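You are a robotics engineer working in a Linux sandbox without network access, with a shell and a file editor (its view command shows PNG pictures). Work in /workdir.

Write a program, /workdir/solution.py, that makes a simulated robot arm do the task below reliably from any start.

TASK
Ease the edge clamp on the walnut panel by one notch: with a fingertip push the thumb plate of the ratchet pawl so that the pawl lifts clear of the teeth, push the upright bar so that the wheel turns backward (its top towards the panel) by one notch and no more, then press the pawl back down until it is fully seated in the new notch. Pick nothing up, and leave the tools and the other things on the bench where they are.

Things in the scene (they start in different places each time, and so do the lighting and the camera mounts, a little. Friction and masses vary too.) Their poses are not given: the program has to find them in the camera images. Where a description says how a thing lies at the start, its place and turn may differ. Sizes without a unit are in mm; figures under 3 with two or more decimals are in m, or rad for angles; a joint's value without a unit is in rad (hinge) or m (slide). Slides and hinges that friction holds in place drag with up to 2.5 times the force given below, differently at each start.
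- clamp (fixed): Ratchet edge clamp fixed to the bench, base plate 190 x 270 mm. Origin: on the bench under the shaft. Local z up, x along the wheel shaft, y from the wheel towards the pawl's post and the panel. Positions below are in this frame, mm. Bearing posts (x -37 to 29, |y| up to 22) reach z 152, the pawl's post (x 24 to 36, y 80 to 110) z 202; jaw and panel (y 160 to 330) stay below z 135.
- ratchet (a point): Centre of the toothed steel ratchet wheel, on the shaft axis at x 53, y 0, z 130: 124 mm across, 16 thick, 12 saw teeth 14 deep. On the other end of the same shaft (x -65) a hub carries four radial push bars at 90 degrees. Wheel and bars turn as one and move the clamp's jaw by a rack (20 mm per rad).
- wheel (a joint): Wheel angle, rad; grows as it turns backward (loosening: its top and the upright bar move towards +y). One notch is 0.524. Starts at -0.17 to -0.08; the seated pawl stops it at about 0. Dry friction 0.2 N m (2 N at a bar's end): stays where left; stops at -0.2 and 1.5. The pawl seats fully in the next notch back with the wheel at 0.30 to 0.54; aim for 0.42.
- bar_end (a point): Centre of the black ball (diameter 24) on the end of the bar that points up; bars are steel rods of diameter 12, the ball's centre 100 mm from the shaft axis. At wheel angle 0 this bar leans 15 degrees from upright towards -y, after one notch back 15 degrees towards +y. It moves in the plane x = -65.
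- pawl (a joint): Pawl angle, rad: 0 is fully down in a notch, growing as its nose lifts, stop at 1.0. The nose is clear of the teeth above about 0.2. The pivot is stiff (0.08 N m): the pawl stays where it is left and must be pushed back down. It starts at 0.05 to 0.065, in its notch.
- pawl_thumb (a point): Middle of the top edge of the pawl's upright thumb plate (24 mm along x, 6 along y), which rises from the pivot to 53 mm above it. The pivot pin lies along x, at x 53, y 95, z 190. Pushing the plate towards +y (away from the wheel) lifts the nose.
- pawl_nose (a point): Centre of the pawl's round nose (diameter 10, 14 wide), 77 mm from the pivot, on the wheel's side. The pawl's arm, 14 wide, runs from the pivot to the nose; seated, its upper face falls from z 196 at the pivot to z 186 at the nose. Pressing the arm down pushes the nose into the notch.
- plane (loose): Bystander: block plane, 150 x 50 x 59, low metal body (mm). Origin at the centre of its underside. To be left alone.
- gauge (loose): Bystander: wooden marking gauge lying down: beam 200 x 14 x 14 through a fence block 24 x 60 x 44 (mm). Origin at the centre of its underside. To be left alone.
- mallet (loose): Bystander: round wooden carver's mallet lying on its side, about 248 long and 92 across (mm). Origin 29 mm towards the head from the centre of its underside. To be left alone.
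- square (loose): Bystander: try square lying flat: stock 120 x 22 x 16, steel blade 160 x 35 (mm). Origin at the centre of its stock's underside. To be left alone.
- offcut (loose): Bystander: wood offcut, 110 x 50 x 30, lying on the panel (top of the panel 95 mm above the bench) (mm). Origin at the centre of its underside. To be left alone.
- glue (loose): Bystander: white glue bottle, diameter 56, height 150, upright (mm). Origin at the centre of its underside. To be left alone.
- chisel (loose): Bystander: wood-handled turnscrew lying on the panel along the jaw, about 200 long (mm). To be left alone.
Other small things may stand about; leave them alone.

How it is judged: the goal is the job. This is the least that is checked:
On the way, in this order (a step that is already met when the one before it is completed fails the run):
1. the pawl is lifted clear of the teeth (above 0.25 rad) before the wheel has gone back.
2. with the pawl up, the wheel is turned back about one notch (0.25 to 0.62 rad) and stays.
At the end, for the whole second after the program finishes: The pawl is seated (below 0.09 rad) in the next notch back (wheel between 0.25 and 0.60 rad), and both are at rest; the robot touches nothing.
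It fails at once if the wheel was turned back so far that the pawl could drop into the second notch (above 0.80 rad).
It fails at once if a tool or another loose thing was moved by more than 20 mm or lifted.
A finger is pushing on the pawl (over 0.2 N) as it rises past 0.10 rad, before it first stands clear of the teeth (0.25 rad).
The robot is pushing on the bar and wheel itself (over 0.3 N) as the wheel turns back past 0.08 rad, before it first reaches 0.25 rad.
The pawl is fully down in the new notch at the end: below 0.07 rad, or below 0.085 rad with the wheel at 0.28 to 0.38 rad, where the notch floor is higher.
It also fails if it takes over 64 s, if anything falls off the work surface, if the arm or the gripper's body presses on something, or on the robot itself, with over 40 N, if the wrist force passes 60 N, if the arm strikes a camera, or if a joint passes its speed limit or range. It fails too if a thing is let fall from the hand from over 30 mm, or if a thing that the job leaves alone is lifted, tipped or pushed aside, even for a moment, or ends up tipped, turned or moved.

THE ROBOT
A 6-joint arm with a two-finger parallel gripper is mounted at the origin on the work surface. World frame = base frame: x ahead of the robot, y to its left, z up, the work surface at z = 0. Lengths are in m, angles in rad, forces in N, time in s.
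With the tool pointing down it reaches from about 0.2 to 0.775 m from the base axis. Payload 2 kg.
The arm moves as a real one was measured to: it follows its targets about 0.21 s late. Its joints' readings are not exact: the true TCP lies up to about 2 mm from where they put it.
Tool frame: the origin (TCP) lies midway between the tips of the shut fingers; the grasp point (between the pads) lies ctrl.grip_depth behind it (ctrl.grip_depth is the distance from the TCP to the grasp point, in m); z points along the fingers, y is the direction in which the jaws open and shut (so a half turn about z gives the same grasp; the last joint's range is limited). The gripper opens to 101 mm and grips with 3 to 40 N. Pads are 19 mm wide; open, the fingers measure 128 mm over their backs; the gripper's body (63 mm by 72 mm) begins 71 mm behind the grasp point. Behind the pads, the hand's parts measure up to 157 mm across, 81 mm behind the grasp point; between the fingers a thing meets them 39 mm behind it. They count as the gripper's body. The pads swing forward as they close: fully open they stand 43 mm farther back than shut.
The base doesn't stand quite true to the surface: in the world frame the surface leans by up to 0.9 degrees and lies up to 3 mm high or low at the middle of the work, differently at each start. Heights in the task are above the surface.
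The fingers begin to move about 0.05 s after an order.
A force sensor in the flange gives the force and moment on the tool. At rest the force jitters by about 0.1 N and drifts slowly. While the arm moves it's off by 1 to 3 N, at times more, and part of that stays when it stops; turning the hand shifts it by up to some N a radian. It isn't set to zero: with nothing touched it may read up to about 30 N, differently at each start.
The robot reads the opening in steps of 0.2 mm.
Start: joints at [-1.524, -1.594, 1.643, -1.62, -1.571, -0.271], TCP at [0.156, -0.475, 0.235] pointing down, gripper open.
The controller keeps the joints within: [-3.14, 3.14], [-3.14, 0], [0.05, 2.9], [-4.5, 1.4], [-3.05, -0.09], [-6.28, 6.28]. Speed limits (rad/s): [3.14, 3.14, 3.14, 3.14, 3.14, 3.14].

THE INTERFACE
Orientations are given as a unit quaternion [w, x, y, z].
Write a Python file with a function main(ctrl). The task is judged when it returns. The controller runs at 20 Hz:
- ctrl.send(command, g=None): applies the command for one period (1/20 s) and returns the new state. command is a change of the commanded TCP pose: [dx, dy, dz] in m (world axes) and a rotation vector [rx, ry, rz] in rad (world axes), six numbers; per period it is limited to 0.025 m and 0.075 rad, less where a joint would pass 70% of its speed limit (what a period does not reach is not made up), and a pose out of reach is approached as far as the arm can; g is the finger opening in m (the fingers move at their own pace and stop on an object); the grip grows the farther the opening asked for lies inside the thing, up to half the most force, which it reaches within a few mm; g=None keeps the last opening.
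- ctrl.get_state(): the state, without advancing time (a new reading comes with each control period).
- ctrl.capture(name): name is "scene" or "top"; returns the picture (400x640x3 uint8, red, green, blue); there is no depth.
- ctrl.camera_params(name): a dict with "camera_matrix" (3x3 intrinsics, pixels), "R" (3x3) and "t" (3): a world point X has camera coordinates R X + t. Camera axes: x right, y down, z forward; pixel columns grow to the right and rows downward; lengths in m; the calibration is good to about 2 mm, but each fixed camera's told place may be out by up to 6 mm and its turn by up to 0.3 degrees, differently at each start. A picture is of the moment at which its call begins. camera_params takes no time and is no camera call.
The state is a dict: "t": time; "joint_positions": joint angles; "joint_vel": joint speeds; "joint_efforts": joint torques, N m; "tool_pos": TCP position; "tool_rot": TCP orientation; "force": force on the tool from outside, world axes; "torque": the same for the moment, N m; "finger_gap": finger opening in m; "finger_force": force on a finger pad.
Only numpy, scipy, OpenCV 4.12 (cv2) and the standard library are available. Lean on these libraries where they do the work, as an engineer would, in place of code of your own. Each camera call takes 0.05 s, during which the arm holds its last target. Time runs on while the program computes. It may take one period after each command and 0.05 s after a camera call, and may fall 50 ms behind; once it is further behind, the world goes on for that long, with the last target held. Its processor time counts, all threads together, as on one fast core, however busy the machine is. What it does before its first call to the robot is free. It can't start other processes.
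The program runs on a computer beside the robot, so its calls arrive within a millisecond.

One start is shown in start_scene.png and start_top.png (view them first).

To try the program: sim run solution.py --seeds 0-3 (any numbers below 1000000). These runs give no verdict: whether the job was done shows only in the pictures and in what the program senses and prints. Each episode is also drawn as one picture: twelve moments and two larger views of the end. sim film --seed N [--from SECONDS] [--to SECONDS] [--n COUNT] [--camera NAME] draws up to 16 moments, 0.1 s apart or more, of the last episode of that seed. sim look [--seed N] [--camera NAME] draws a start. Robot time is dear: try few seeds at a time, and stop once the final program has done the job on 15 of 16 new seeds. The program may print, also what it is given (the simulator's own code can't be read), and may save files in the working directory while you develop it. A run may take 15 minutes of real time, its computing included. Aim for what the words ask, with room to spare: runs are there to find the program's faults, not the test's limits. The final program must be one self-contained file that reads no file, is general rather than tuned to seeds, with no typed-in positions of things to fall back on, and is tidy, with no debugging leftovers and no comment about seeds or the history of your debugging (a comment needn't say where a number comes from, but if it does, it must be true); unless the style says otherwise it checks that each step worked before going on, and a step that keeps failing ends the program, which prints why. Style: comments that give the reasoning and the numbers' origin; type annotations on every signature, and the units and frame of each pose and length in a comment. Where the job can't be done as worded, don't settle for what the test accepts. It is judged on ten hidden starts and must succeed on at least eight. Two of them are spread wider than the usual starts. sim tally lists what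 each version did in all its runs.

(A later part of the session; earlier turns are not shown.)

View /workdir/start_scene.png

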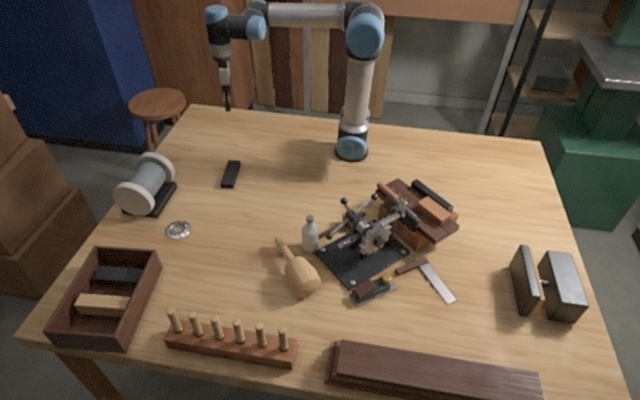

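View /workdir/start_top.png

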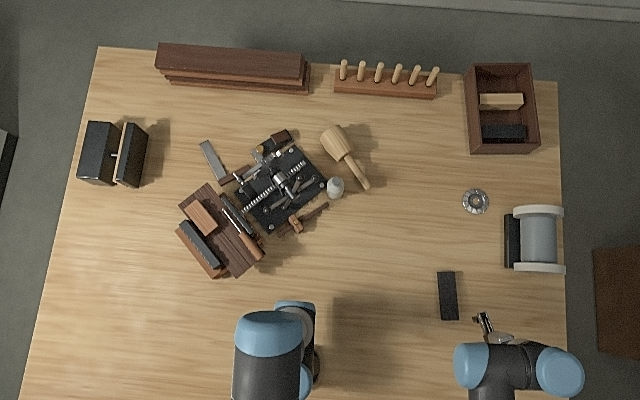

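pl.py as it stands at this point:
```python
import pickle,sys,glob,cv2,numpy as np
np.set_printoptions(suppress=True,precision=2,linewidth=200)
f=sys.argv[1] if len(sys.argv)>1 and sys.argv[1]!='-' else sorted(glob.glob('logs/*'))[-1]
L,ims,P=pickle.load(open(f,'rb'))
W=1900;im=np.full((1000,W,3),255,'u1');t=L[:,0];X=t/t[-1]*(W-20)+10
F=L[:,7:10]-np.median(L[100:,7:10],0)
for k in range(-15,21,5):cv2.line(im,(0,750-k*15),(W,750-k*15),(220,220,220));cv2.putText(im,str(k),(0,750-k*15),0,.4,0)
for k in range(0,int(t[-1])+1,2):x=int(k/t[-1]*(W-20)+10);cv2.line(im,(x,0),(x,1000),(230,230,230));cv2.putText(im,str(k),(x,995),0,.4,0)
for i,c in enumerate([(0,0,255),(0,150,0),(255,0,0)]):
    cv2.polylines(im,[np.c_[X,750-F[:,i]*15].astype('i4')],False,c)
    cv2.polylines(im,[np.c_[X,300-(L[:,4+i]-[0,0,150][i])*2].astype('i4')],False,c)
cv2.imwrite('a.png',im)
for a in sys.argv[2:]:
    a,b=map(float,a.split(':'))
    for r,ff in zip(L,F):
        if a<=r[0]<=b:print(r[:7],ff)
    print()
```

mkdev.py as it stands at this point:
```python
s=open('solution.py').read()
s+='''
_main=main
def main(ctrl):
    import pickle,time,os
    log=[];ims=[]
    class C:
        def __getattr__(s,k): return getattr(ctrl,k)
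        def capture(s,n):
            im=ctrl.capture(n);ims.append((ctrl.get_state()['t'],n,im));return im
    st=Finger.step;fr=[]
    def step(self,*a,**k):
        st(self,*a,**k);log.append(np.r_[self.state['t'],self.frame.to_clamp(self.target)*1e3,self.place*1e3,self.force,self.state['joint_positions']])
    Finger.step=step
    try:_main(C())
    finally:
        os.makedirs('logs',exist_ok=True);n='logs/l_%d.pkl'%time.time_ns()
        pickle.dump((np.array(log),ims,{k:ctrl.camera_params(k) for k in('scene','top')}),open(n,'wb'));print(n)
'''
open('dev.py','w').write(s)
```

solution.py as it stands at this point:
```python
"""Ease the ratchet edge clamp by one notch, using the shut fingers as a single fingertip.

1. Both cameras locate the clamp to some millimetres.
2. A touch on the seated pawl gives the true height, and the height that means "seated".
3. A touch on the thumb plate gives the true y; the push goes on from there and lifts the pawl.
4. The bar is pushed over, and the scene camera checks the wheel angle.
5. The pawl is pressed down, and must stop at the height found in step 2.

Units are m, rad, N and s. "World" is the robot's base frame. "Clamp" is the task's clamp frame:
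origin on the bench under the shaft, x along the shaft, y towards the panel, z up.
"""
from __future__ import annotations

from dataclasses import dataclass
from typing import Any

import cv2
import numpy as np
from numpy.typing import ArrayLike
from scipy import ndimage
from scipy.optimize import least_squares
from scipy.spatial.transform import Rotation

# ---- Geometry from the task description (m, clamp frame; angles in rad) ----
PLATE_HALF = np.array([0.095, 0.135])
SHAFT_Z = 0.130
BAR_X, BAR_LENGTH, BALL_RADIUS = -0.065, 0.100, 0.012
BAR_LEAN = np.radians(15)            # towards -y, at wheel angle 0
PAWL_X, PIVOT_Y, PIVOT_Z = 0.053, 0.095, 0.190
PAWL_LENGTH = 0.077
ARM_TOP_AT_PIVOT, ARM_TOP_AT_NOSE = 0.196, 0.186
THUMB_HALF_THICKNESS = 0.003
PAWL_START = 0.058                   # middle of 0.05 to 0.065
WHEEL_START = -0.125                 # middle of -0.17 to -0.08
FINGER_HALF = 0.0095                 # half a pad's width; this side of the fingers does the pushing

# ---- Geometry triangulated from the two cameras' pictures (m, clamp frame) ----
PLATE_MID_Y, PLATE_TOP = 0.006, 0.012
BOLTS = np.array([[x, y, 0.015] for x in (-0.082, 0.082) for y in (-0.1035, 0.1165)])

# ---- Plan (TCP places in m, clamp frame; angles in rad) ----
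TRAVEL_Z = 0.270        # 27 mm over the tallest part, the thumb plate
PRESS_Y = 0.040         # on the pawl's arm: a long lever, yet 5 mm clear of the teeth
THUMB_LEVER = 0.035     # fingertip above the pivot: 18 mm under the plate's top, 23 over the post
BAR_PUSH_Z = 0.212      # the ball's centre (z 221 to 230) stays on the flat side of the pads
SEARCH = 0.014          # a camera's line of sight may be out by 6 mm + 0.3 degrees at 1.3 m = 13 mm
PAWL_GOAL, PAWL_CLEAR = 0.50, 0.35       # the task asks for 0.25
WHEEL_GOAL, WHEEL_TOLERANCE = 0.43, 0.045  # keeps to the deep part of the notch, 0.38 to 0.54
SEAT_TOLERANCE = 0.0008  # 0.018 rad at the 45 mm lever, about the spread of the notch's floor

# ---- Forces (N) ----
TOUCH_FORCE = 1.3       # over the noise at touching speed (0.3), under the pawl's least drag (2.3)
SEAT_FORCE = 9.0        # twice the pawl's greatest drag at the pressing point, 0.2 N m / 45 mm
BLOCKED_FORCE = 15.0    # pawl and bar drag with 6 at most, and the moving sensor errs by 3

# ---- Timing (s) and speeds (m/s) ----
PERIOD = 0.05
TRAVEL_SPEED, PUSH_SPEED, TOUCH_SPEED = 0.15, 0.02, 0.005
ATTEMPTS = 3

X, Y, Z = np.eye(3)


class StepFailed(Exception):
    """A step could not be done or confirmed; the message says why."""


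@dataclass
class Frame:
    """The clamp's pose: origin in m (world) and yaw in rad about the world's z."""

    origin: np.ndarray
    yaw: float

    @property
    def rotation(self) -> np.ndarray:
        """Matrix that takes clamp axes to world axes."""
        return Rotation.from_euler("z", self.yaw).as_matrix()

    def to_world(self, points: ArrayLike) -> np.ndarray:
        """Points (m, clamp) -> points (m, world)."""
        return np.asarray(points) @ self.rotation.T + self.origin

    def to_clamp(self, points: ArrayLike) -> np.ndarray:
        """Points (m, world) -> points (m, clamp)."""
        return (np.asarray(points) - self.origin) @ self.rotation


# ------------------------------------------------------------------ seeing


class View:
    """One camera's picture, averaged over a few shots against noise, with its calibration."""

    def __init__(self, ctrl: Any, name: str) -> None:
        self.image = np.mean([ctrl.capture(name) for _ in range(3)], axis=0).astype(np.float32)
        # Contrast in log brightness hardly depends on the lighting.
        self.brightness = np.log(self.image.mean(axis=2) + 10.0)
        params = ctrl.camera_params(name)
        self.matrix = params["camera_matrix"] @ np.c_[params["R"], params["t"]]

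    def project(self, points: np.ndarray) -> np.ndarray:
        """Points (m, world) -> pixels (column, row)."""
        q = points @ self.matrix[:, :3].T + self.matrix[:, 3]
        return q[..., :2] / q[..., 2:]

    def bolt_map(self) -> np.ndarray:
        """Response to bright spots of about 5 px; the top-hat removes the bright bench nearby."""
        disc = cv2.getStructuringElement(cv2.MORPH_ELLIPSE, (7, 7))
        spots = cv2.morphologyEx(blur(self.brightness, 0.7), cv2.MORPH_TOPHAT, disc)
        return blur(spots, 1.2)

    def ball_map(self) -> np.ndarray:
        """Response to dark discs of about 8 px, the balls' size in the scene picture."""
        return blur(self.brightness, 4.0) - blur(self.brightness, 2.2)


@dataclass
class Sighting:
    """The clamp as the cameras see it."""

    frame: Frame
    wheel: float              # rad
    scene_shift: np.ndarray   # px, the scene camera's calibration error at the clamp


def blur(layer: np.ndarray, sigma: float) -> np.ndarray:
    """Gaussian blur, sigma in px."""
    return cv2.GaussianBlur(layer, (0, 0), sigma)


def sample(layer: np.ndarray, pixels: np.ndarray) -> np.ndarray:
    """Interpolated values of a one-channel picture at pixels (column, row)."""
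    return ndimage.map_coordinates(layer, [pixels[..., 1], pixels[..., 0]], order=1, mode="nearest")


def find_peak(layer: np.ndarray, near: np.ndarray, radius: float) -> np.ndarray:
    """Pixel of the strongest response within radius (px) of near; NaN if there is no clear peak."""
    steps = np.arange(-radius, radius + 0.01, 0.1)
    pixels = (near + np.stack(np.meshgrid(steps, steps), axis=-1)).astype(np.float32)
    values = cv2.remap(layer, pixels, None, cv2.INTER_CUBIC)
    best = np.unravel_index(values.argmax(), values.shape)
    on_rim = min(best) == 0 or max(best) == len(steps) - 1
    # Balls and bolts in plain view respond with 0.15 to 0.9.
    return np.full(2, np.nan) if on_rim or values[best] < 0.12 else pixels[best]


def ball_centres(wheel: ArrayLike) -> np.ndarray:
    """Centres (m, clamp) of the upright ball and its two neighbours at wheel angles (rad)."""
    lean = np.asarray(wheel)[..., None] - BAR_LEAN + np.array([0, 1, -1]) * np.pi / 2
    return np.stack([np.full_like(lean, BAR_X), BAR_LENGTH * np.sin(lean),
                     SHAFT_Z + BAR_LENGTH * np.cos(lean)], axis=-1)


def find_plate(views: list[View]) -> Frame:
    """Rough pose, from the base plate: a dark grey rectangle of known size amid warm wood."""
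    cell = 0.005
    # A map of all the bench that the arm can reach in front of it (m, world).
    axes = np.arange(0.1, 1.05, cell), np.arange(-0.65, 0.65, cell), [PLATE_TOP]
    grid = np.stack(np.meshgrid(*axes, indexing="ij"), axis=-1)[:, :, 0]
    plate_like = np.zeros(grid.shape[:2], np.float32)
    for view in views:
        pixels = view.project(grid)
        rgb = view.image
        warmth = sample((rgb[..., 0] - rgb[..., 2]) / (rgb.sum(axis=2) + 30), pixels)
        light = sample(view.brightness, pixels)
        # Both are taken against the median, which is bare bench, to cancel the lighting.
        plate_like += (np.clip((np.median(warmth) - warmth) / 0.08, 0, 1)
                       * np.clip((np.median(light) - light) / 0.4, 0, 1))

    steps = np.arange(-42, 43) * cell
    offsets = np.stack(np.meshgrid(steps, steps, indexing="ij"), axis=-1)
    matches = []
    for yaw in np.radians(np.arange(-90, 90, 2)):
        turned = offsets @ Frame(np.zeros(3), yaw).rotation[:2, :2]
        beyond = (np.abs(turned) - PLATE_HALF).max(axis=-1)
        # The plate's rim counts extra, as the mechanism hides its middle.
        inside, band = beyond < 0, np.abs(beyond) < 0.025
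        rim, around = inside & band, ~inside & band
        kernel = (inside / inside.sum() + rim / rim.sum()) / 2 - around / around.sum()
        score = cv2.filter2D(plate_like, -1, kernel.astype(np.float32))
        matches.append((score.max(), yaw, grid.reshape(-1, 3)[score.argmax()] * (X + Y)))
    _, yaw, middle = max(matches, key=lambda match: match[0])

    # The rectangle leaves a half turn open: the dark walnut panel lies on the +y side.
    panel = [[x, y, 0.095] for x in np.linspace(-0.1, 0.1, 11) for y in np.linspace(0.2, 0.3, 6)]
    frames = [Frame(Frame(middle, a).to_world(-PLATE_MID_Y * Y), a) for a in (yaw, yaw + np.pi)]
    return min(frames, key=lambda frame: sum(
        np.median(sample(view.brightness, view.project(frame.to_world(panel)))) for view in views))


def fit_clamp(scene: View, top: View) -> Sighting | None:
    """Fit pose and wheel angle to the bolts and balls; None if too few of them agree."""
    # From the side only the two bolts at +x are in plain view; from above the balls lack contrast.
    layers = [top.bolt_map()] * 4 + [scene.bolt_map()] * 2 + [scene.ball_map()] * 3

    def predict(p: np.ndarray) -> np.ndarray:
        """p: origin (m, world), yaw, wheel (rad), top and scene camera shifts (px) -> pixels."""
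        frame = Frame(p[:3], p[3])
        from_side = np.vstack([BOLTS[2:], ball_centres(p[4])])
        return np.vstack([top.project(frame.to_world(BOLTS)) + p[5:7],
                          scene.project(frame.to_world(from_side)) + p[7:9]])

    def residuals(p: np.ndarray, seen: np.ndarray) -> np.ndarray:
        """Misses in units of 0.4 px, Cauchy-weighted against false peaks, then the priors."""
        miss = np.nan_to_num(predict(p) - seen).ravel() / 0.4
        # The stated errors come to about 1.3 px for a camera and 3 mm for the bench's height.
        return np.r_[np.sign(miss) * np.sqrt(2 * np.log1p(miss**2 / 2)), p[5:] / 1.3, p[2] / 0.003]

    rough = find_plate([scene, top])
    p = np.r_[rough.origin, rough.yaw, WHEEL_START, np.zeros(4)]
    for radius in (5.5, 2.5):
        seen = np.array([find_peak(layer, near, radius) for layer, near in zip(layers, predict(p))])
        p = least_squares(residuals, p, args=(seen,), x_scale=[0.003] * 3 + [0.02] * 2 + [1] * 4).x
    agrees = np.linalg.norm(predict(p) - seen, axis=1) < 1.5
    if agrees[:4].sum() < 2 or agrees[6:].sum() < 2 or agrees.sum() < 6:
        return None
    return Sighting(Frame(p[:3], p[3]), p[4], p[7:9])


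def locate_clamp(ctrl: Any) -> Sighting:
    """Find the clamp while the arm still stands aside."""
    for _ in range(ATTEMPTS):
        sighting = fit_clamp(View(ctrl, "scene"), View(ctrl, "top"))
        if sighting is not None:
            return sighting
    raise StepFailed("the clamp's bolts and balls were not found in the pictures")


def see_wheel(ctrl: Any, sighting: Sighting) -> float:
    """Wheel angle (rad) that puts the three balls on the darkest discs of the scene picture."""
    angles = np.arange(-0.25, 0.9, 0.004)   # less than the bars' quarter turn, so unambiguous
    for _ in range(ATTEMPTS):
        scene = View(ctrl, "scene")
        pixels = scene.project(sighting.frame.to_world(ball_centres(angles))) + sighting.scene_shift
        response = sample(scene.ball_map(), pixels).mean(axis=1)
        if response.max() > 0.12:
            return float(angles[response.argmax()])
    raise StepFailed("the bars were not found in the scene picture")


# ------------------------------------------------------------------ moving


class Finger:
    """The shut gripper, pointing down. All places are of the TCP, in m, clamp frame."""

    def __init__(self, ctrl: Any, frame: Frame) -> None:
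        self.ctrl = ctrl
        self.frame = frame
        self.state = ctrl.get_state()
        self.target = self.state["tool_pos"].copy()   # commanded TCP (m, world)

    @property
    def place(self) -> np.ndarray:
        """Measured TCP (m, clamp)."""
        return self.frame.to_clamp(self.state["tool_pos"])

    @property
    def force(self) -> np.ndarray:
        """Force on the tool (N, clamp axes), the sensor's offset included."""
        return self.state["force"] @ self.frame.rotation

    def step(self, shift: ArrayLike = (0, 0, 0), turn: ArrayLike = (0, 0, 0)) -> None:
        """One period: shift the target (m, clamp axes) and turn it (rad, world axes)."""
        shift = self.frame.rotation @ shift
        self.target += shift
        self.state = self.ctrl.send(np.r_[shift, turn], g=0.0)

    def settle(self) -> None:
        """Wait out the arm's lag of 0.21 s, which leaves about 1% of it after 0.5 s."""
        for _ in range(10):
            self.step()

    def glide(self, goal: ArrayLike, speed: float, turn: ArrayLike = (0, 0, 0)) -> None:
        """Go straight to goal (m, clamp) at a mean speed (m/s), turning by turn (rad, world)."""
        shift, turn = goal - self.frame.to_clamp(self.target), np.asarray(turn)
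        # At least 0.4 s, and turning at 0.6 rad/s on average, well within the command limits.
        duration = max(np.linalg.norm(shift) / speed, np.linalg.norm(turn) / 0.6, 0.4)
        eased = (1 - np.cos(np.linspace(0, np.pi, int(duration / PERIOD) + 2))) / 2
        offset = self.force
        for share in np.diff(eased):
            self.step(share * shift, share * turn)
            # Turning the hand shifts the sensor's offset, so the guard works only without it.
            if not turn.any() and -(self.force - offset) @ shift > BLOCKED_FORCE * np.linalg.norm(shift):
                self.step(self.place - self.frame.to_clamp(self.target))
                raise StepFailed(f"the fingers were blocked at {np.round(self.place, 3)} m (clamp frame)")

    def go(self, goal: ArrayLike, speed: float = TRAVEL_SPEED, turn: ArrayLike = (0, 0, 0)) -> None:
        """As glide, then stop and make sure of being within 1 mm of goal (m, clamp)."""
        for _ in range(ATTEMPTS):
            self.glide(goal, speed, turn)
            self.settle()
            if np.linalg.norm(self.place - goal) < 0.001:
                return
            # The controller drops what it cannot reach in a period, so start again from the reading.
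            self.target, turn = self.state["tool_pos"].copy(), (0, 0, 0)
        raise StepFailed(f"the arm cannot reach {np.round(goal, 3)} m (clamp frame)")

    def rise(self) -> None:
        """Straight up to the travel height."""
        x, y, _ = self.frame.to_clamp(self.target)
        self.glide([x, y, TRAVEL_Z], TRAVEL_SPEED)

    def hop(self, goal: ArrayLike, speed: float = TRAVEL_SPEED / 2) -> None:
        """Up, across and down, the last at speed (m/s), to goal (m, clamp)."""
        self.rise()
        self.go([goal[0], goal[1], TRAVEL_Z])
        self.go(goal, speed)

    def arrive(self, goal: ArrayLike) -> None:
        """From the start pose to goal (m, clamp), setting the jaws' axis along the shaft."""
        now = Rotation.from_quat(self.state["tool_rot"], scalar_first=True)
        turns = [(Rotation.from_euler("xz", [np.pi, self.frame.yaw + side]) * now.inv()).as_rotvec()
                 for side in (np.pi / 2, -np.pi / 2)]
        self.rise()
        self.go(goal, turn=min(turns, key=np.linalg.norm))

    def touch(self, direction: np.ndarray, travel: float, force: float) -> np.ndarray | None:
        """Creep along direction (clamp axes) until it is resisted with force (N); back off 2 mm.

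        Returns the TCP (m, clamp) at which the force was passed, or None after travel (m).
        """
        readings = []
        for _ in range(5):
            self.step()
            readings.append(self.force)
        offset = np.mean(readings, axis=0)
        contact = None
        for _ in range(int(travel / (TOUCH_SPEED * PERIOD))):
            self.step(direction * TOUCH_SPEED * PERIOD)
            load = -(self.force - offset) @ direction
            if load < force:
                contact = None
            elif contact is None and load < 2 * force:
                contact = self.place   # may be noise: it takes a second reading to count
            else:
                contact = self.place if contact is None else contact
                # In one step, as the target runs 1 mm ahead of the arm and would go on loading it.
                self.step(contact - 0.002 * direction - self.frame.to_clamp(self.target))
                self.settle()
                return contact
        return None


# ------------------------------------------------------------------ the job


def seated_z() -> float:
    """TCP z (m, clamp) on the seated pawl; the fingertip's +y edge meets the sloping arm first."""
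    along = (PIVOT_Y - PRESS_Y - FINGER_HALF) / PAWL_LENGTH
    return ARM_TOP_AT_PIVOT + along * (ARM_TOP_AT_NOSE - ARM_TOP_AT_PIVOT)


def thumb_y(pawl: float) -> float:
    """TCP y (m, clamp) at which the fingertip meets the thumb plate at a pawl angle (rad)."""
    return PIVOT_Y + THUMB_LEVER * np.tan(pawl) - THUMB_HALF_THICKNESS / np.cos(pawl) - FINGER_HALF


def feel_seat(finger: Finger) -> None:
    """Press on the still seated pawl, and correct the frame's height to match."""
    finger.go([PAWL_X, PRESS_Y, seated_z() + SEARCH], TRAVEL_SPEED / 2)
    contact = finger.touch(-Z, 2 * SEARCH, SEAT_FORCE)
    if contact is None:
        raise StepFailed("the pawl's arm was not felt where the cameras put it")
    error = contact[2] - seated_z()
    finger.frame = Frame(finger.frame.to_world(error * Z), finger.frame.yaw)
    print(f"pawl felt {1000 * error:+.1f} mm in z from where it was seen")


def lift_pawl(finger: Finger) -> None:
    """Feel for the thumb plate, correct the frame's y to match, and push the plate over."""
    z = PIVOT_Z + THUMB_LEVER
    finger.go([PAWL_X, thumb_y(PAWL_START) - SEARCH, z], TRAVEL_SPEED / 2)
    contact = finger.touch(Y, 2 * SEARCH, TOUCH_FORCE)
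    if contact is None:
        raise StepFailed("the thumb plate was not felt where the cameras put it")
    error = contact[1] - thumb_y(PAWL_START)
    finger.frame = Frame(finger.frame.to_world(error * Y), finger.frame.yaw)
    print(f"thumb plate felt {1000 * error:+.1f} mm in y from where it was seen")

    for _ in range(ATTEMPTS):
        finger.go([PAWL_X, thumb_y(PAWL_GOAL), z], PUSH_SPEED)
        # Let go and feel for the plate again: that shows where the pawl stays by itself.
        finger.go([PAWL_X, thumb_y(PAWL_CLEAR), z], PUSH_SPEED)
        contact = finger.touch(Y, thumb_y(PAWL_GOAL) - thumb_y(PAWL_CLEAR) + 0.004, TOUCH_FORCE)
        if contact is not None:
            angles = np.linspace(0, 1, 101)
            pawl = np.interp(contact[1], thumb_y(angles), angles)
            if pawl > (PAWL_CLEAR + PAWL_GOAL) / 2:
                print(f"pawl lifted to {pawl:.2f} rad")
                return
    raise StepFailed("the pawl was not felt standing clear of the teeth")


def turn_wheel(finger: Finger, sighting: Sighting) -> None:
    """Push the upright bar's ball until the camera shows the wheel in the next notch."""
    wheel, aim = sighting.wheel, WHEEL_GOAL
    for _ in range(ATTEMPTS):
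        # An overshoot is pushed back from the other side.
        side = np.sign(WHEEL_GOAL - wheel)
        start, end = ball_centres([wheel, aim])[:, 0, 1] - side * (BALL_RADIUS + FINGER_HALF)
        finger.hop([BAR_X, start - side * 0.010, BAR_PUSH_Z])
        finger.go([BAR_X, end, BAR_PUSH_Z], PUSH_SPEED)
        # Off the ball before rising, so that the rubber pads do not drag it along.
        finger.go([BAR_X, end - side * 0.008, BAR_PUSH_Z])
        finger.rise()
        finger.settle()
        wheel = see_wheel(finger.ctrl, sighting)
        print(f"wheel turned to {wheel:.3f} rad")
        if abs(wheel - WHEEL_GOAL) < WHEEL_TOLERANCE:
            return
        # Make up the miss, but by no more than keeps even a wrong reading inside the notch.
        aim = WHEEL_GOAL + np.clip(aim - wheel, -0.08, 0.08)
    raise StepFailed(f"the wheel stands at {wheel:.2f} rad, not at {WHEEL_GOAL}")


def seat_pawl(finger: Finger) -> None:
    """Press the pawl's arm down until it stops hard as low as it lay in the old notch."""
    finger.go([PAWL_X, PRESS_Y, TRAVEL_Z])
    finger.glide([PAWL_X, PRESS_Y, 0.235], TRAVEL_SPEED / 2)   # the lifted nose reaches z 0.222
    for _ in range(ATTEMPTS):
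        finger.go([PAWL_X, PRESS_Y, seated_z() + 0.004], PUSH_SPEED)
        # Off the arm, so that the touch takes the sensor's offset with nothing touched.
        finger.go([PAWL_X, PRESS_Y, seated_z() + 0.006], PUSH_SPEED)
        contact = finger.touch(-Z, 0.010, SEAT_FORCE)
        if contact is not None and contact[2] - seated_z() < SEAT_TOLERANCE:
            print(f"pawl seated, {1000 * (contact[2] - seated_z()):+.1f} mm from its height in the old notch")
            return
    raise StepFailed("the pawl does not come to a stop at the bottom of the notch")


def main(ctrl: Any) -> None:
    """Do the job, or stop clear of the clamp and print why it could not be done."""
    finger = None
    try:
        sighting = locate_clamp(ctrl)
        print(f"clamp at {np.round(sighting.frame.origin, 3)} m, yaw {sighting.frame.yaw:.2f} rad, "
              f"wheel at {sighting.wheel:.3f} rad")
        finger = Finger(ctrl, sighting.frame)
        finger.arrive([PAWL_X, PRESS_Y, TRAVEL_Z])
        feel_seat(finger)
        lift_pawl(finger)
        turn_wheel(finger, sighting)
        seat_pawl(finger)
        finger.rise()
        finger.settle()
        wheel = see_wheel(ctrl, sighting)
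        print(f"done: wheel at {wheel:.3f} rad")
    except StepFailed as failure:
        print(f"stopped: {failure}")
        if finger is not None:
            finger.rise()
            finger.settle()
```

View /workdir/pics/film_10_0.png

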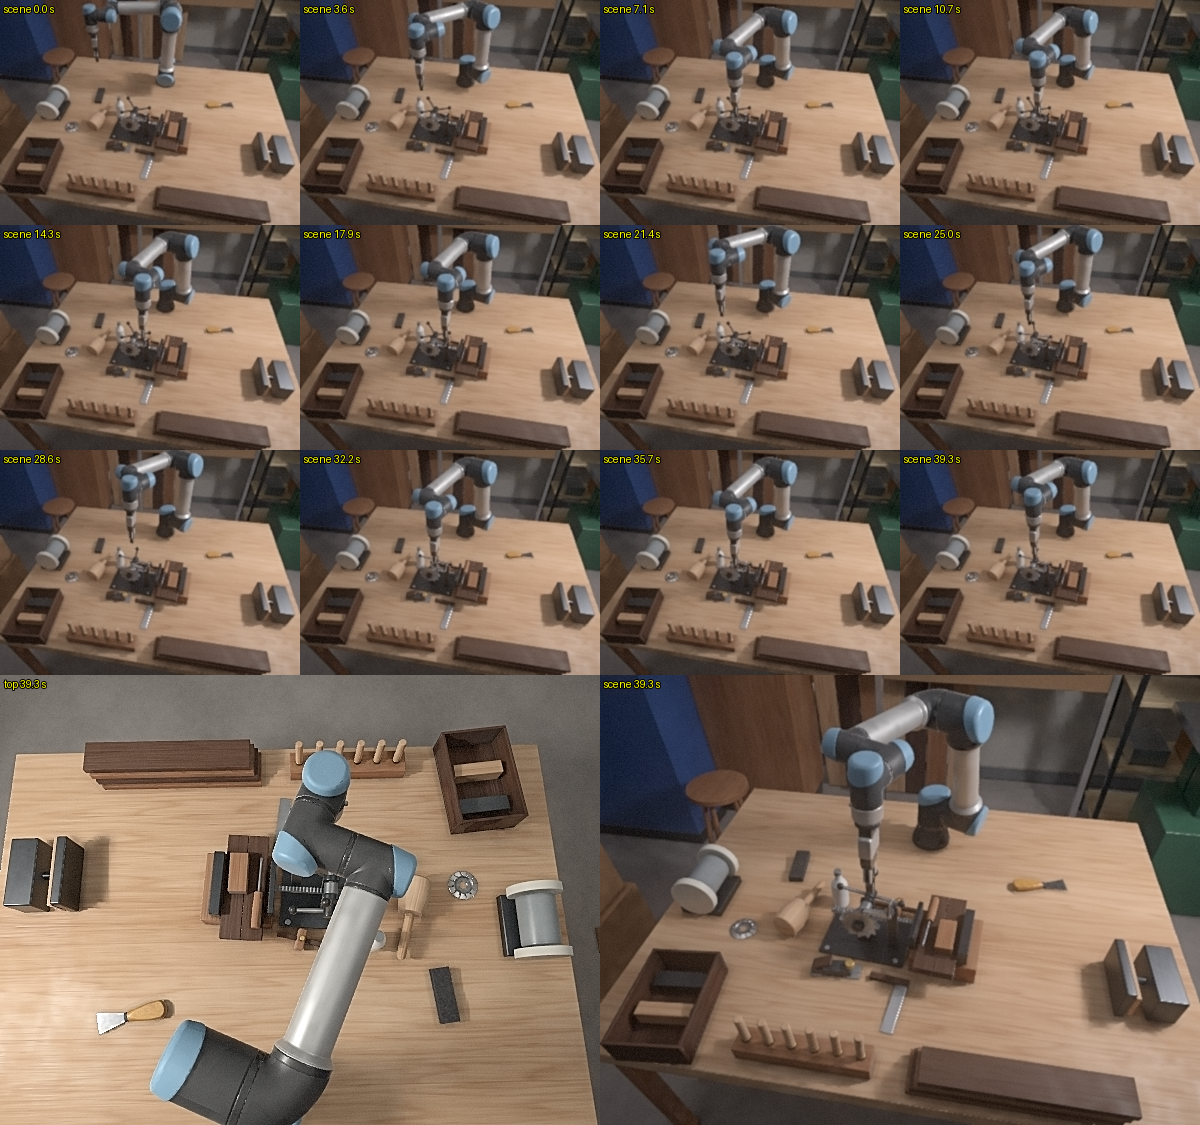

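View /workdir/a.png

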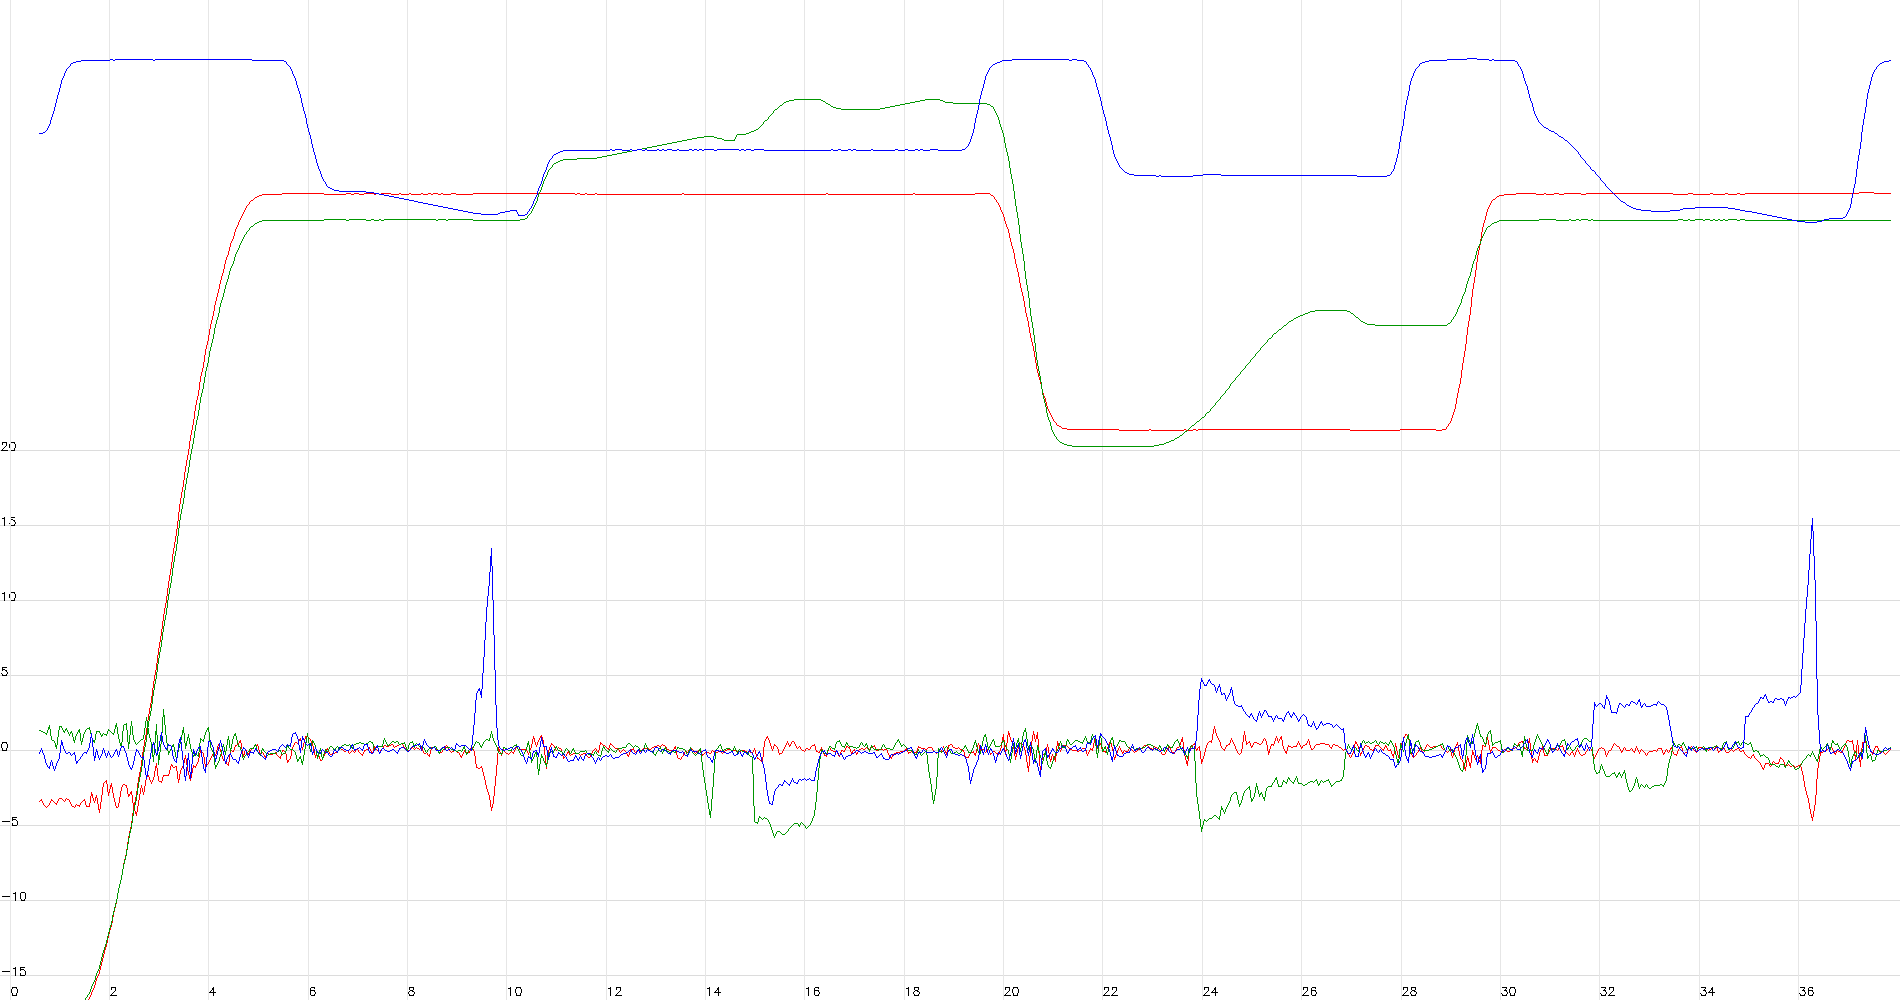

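```bash
cd /workdir; python3 pl.py - 9.1:9.9 13.8:14.3 23.7:24.1 26.6:27 35.9:36.5; cat > vw.py <<'E'
import pickle,sys,glob,cv2,numpy as np
import solution as S
class C:
    def __init__(s,ims,P):s.q=list(ims);s.P=P
    def capture(s,n):
        t,m,im=s.q.pop(0);assert m==n;return im
    def camera_params(s,n):return s.P[n]
rows=[]
for f in sys.argv[1:]:
    L,ims,P=pickle.load(open(f,'rb'));c=C(ims,P)
    sc,tp=S.View(c,'scene'),S.View(c,'top');si=S.fit_clamp(sc,tp);vs=[(sc,si.wheel)]
    while c.q:
        q=list(c.q);w=S.see_wheel(c,si);c.q=q;vs.append((S.View(c,'scene'),w))
    row=[]
    for v,w in (vs+vs[-1:]*2)[:3]:
        o=v.project(si.frame.to_world([0,.02,.15])).astype(int)-[50,42];K=6
        im=cv2.resize(255*(v.image[o[1]:o[1]+80,o[0]:o[0]+100]/255)**.75,None,fx=K,fy=K,interpolation=cv2.INTER_CUBIC).clip(0,255).astype('u1')
        for uv in v.project(si.frame.to_world(np.vstack([S.ball_centres(w),[[-.065,0,.13],[.061,0,.13],[.053,.098,.243],[.053,.0185,.181]]])))+si.scene_shift:
            cv2.circle(im,tuple(((uv-o+.5)*K).astype(int)),2,(255,0,0),-1)
        cv2.putText(im,'%.3f'%w,(5,20),0,.6,(0,0,255));row.append(im)
    rows.append(np.hstack(row))
cv2.imwrite('b.png',np.vstack(rows)[...,::-1])
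E
python3 vw.py logs/*
```

View /workdir/b.png

```text
[  9.14  53.    40.   193.34  53.    40.01 194.36] [-0.05  0.21  0.33]
[  9.19  53.    40.   193.09  53.    40.   194.1 ] [-0.13 -0.32  0.22]
[  9.24  53.    40.   192.84  52.99  40.01 193.86] [-0.2   0.06  0.04]
[  9.29  53.    40.   192.59  53.    40.01 193.61] [ 0.22 -0.   -0.04]
[  9.34  53.    40.   192.34  53.01  40.   193.39] [-0.08  0.33  2.03]
[  9.39  53.    40.   192.09  53.07  39.98 193.29] [-1.18  0.57  3.74]
[  9.44  53.    40.   191.84  53.06  39.99 193.13] [-1.24  0.44  4.1 ]
[  9.49  53.    40.   191.59  53.07  39.99 192.93] [-1.13  0.16  3.51]
[  9.54  53.    40.   191.34  53.11  39.97 192.77] [-1.81  0.55  6.67]
[  9.59  53.    40.   191.09  53.13  39.97 192.71] [-2.51  0.68  9.15]
[  9.64  53.    40.   190.84  53.16  39.96 192.65] [-3.07  0.65 11.29]
[  9.69  53.13  39.97 194.71  53.18  39.96 192.59] [-4.02  1.21 13.44]
[  9.74  53.13  39.97 194.71  53.13  39.98 192.71] [-3.46  0.61  8.86]
[  9.79  53.13  39.97 194.71  53.07  40.   192.97] [-1.36  0.28  1.81]
[  9.84  53.13  39.97 194.71  53.06  39.99 193.27] [ 0.18 -0.14  0.28]
[  9.89  53.13  39.97 194.71  53.08  39.98 193.63] [-0.37 -0.27  0.02]

[ 13.84  53.    82.03 225.    52.99  81.01 225.  ] [-0.07 -0.23 -0.2 ]
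[ 13.89  53.    82.28 225.    52.99  81.26 225.  ] [ 0.02  0.12 -0.32]
[ 13.94  53.    82.53 225.    52.99  81.46 225.  ] [-0.38 -1.11 -0.11]
[ 13.99  53.    82.78 225.    52.99  81.54 225.01] [-0.18 -2.43  0.  ]
[ 14.04  53.    83.03 225.    52.99  81.6  225.01] [-0.2  -3.32 -0.41]
[ 14.09  52.99  79.54 225.01  52.98  81.67 225.02] [-0.23 -4.48 -0.54]
[ 14.14  52.99  79.54 225.01  52.99  81.53 225.02] [-0.04 -2.88 -0.81]
[ 14.19  52.99  79.54 225.01  52.99  81.33 224.99] [-0.16 -0.19 -0.06]
[ 14.24  52.99  79.54 225.01  52.99  80.98 225.  ] [-0.16  0.09 -0.01]
[ 14.29  52.99  79.54 225.01  52.99  80.54 225.01] [-0.06  0.36 -0.11]

[ 23.74 -65.   -59.98 212.   -65.   -64.45 211.99] [ 0.02  0.08 -0.14]
[ 23.79 -65.   -58.73 212.   -65.   -63.4  211.98] [0.2  0.28 0.12]
[ 23.84 -65.   -57.44 212.   -65.   -62.3  212.01] [0.43 0.05 0.12]
[ 23.89 -65.   -56.1  212.   -65.01 -61.34 212.03] [-0.05 -2.87  0.78]
[ 23.94 -65.   -54.74 212.   -64.95 -60.45 212.22] [ 0.21 -4.31  3.84]
[ 23.99 -65.   -53.34 212.   -64.88 -59.5  212.45] [-0.9  -5.46  4.77]
[ 24.04 -65.   -51.91 212.   -64.82 -58.24 212.55] [-0.33 -4.63  4.33]
[ 24.09 -65.   -50.45 212.   -64.78 -56.91 212.55] [ 0.29 -4.76  4.33]

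[ 26.64 -65.    -4.76 212.   -64.88  -5.08 212.22] [ 0.4  -2.27  1.49]
[ 26.69 -65.    -4.76 212.   -64.88  -5.07 212.23] [ 0.33 -2.07  1.67]
[ 26.74 -65.    -5.   212.   -64.88  -5.06 212.22] [ 0.2  -2.09  1.57]
[ 26.79 -65.    -5.69 212.   -64.88  -5.09 212.22] [ 0.08 -2.02  1.36]
[ 26.84 -65.    -6.76 212.   -64.89  -5.2  212.21] [-0.05 -1.69  1.43]
[ 26.89 -65.    -8.06 212.   -64.92  -5.35 212.15] [ 0.09 -0.21  0.17]
[ 26.94 -65.    -9.45 212.   -64.99  -5.72 212.06] [-0.31  0.36 -0.24]
[ 26.99 -65.   -10.76 212.   -65.01  -6.42 212.01] [-0.49  0.1  -0.23]

[ 35.94  53.    40.   188.34  53.06  39.77 189.68] [-1.16 -1.32  3.53]
[ 35.99  53.    40.   188.09  53.06  39.78 189.43] [-1.05 -1.23  3.69]
[ 36.04  53.    40.   187.84  53.06  39.76 189.18] [-0.96 -1.03  3.86]
[ 36.09  53.    40.   187.59  53.09  39.74 189.02] [-1.8  -0.72  6.97]
[ 36.14  53.    40.   187.34  53.13  39.74 188.95] [-2.6  -0.59  8.98]
[ 36.19  53.    40.   187.09  53.15  39.73 188.9 ] [-3.32 -0.32 11.45]
[ 36.24  53.    40.   186.84  53.19  39.73 188.84] [-4.07 -0.45 13.55]
[ 36.29  53.15  39.73 190.9   53.21  39.72 188.79] [-4.67 -0.11 15.41]
[ 36.34  53.15  39.73 190.9   53.15  39.72 188.91] [-3.52 -0.49 10.51]
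[ 36.39  53.15  39.73 190.9   53.09  39.69 189.18] [-1.4  -0.74  2.86]
[ 36.44  53.15  39.73 190.9   53.05  39.74 189.43] [-0.17  0.2  -0.08]
[ 36.49  53.15  39.73 190.9   53.09  39.79 189.79] [-0.19  0.02 -0.01]
```

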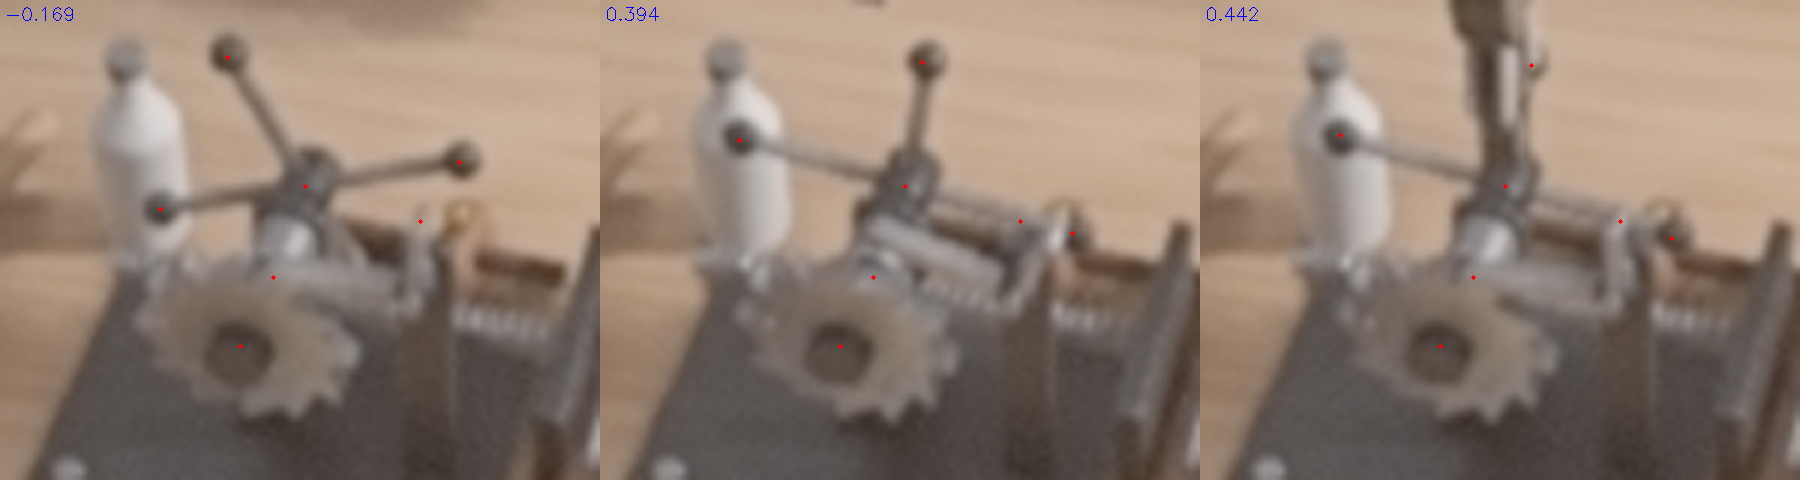

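```bash
cd /workdir; python3 - <<'E'
s=open('solution.py').read()
def rep(a,b):
    global s
    assert s.count(a)==1,a
    s=s.replace(a,b)
rep('''BAR_PUSH_Z = 0.212      # the ball's centre (z 221 to 230) stays on the flat side of the pads
''','''BALL_UP_PAD = 0.012     # fingertip under the ball's centre, so the ball meets the pads' flat side
LOOKOUT = np.array([BAR_X, -0.020, TRAVEL_Z + 0.010])   # here the hand hides no ball from the side
''')
rep('''THUMB_HALF_THICKNESS = 0.003
''','''ARM_SLOPE = (ARM_TOP_AT_PIVOT - ARM_TOP_AT_NOSE) / PAWL_LENGTH
THUMB_HALF_THICKNESS = 0.003
''')
rep('''    """Wheel angle (rad) that puts the three balls on the darkest discs of the scene picture."""
    angles = np.arange(-0.25, 0.9, 0.004)   # less than the bars' quarter turn, so unambiguous
''','''    """Wheel angle (rad) that puts the balls on the darkest discs of the scene picture."""
    angles = np.arange(-0.25, 0.9, 0.004)   # less than the bars' quarter turn, so unambiguous
    # The ball at +y is left out: once the wheel has turned, the thumb plate may hide it.
    balls = sighting.frame.to_world(ball_centres(angles)[:, [0, 2]])
''')
rep('''        pixels = scene.project(sighting.frame.to_world(ball_centres(angles))) + sighting.scene_shift
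        response = sample(scene.ball_map(), pixels).mean(axis=1)
''','''        response = sample(scene.ball_map(), scene.project(balls) + sighting.scene_shift).mean(axis=1)
''')
a=s.index('    def glide(');b=s.index('    def go(')
s=s[:a]+'''    def glide(self, path: ArrayLike, speed: float, turn: ArrayLike = (0, 0, 0)) -> None:
        """Pass through one or more points (m, clamp) at a mean speed (m/s), starting and ending
        gently and turning by turn (rad, world axes). Stops and fails if something is in the way."""
        points, turn = np.vstack([self.commanded, path]), np.asarray(turn)
        run = np.r_[0, np.cumsum(np.linalg.norm(np.diff(points, axis=0), axis=1))]
        # At least 0.4 s, and turning at 0.6 rad/s on average, well within the command limits.
        duration = max(run[-1] / speed, np.linalg.norm(turn) / 0.6, 0.4)
        eased = (1 - np.cos(np.linspace(0, np.pi, int(duration / PERIOD) + 2))) / 2
        places = np.column_stack([np.interp(eased * run[-1], run, axis) for axis in points.T])
        offset = self.force
        for shift, share in zip(np.diff(places, axis=0), np.diff(eased)):
            self.step(shift, share * turn)
            # Turning the hand shifts the sensor's offset, so the guard works only without it.
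            if not turn.any() and np.linalg.norm(self.force - offset) > BLOCKED_FORCE:
                self.step(self.place - self.commanded)
                raise StepFailed(f"the fingers were blocked at {np.round(self.place, 3)} m (clamp)")

'''+s[b:]
rep('''    @property
    def force(''','''    @property
    def commanded(self) -> np.ndarray:
        """Commanded TCP (m, clamp)."""
        return self.frame.to_clamp(self.target)

    @property
    def force(''')
rep('"""As glide, then stop and make sure of being within 1 mm of goal (m, clamp)."""','"""Glide straight to goal (m, clamp), stop, and make sure of having got there."""')
rep('''            if np.linalg.norm(self.place - goal) < 0.001:
''','''            # The arm gives about 1 mm to 10 N, so it stops a little short while it pushes.
            if np.linalg.norm(self.place - goal) < 0.0015:
''')
rep("x, y, _ = self.frame.to_clamp(self.target)","x, y, _ = self.commanded")
rep("0.002 * direction - self.frame.to_clamp(self.target)","0.002 * direction - self.commanded")
rep('''    def hop(self, goal: ArrayLike, speed: float = TRAVEL_SPEED / 2) -> None:
        """Up, across and down, the last at speed (m/s), to goal (m, clamp)."""
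        self.rise()
        self.go([goal[0], goal[1], TRAVEL_Z])
        self.go(goal, speed)
''','''    def hop(self, goal: ArrayLike) -> None:
        """Up, across and down to goal (m, clamp)."""
        self.rise()
        self.go([goal[0], goal[1], TRAVEL_Z])
        self.go(goal, TRAVEL_SPEED / 2)
''')
rep('''    along = (PIVOT_Y - PRESS_Y - FINGER_HALF) / PAWL_LENGTH
    return ARM_TOP_AT_PIVOT + along * (ARM_TOP_AT_NOSE - ARM_TOP_AT_PIVOT)
''','''    return ARM_TOP_AT_PIVOT - ARM_SLOPE * (PIVOT_Y - PRESS_Y - FINGER_HALF)
''')
rep('''    finger.frame = Frame(finger.frame.to_world(error * Y), finger.frame.yaw)
''','''    # The height was felt on the sloping arm, at a y that was out by the same error.
    finger.frame = Frame(finger.frame.to_world(error * (Y + ARM_SLOPE * Z)), finger.frame.yaw)
''')
a=s.index('def turn_wheel(');b=s.index('        print(f"wheel turned')
s=s[:a]+'''def bar_path(start: float, end: float, side: float) -> np.ndarray:
    """TCP places (m, clamp) that push the ball towards side * y between two wheel angles (rad).

    The fingers follow the ball's arc and let it roll on them. Sliding, the rubber's friction
    would work against the leaning bar and could lock it.
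    """
    angles = np.linspace(start, end, 20)
    path = ball_centres(angles)[:, 0] - side * (BALL_RADIUS + FINGER_HALF) * Y
    path[:, 2] += side * BALL_RADIUS * (angles - angles.mean()) - BALL_UP_PAD
    return path


def check_wheel(finger: Finger, sighting: Sighting) -> float:
    """Take the hand out of the scene camera's way and read the wheel angle (rad)."""
    finger.rise()
    finger.go(LOOKOUT)
    return see_wheel(finger.ctrl, sighting)


def turn_wheel(finger: Finger, sighting: Sighting) -> None:
    """Push the upright bar's ball until the camera shows the wheel in the next notch."""
    wheel, aim = sighting.wheel, WHEEL_GOAL
    for _ in range(ATTEMPTS):
        # An overshoot is pushed back from the other side. The run-up of 0.1 rad is 10 mm.
        side = np.sign(WHEEL_GOAL - wheel)
        path = bar_path(wheel - side * 0.1, aim, side)
        finger.hop(path[0])
        finger.glide(path, PUSH_SPEED)
        finger.settle()
        # Off the ball before rising, so that the pads do not drag it along.
        finger.go(path[-1] - side * 0.008 * Y)
        wheel = check_wheel(finger, sighting)
'''+s[b:]
rep('''        finger.rise()
        finger.settle()
        wheel = see_wheel(ctrl, sighting)
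''','''        wheel = check_wheel(finger, sighting)
''')
open('solution.py','w').write(s)
E
python3 mkdev.py; rm logs/*; sim run dev.py --seeds 2,4,5,6
```

```text
seed 2: ran (39.82 s, 0.22 s of it while the program computed)
  peaks (forces smoothed over 0.04 s; joint_speed as a share of its limit): {'wrist_N': 15.54, 'joint_speed': 0.24}
  printed:
    clamp at [ 0.549 -0.05  -0.001] m, yaw -0.34 rad, wheel at -0.124 rad
    pawl felt +2.6 mm in z from where it was seen
    thumb plate felt -8.0 mm in y from where it was seen
    pawl lifted to 0.48 rad
    wheel turned to 0.394 rad
    pawl seated, +0.4 mm from its height in the old notch
    done: wheel at 0.394 rad
    logs/l_1799217720516171014.pkl
seed 4: ran (41.98 s, 0.28 s of it while the program computed)
  peaks (forces smoothed over 0.04 s; joint_speed as a share of its limit): {'wrist_N': 13.84, 'joint_speed': 0.23}
  printed:
    clamp at [ 0.589 -0.055 -0.   ] m, yaw -0.30 rad, wheel at -0.077 rad
    pawl felt +2.6 mm in z from where it was seen
    thumb plate felt +2.7 mm in y from where it was seen
    pawl lifted to 0.49 rad
    wheel turned to 0.418 rad
    pawl seated, +0.2 mm from its height in the old notch
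    done: wheel at 0.418 rad
    logs/l_1799217741093053179.pkl
seed 5: ran (49.11 s, 0.26 s of it while the program computed)
  peaks (forces smoothed over 0.04 s; joint_speed as a share of its limit): {'wrist_N': 14.47, 'joint_speed': 0.17}
  printed:
    clamp at [ 0.609 -0.063 -0.   ] m, yaw 0.53 rad, wheel at -0.180 rad
    pawl felt +2.0 mm in z from where it was seen
    thumb plate felt -1.0 mm in y from where it was seen
    pawl lifted to 0.49 rad
    wheel turned to 0.378 rad
    wheel turned to 0.442 rad
    pawl seated, -1.4 mm from its height in the old notch
    done: wheel at 0.442 rad
    logs/l_1799217742948568952.pkl
seed 6: ran (41.44 s, 0.24 s of it while the program computed)
  peaks (forces smoothed over 0.04 s; joint_speed as a share of its limit): {'wrist_N': 15.43, 'joint_speed': 0.22}
  printed:
    clamp at [ 0.516 -0.001 -0.001] m, yaw -0.03 rad, wheel at -0.132 rad
    pawl felt +4.2 mm in z from where it was seen
    thumb plate felt +0.3 mm in y from where it was seen
    pawl lifted to 0.48 rad
    wheel turned to 0.386 rad
    pawl seated, -0.3 mm from its height in the old notch
    done: wheel at 0.386 rad
    logs/l_1799217735822579027.pkl
seed 2 drawn, picture: /workdir/pics/film_14_2.png
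seed 4 drawn, picture: /workdir/pics/film_14_4.png
seed 5 drawn, picture: /workdir/pics/film_14_5.png
seed 6 drawn, picture: /workdir/pics/film_14_6.png
4 run
```

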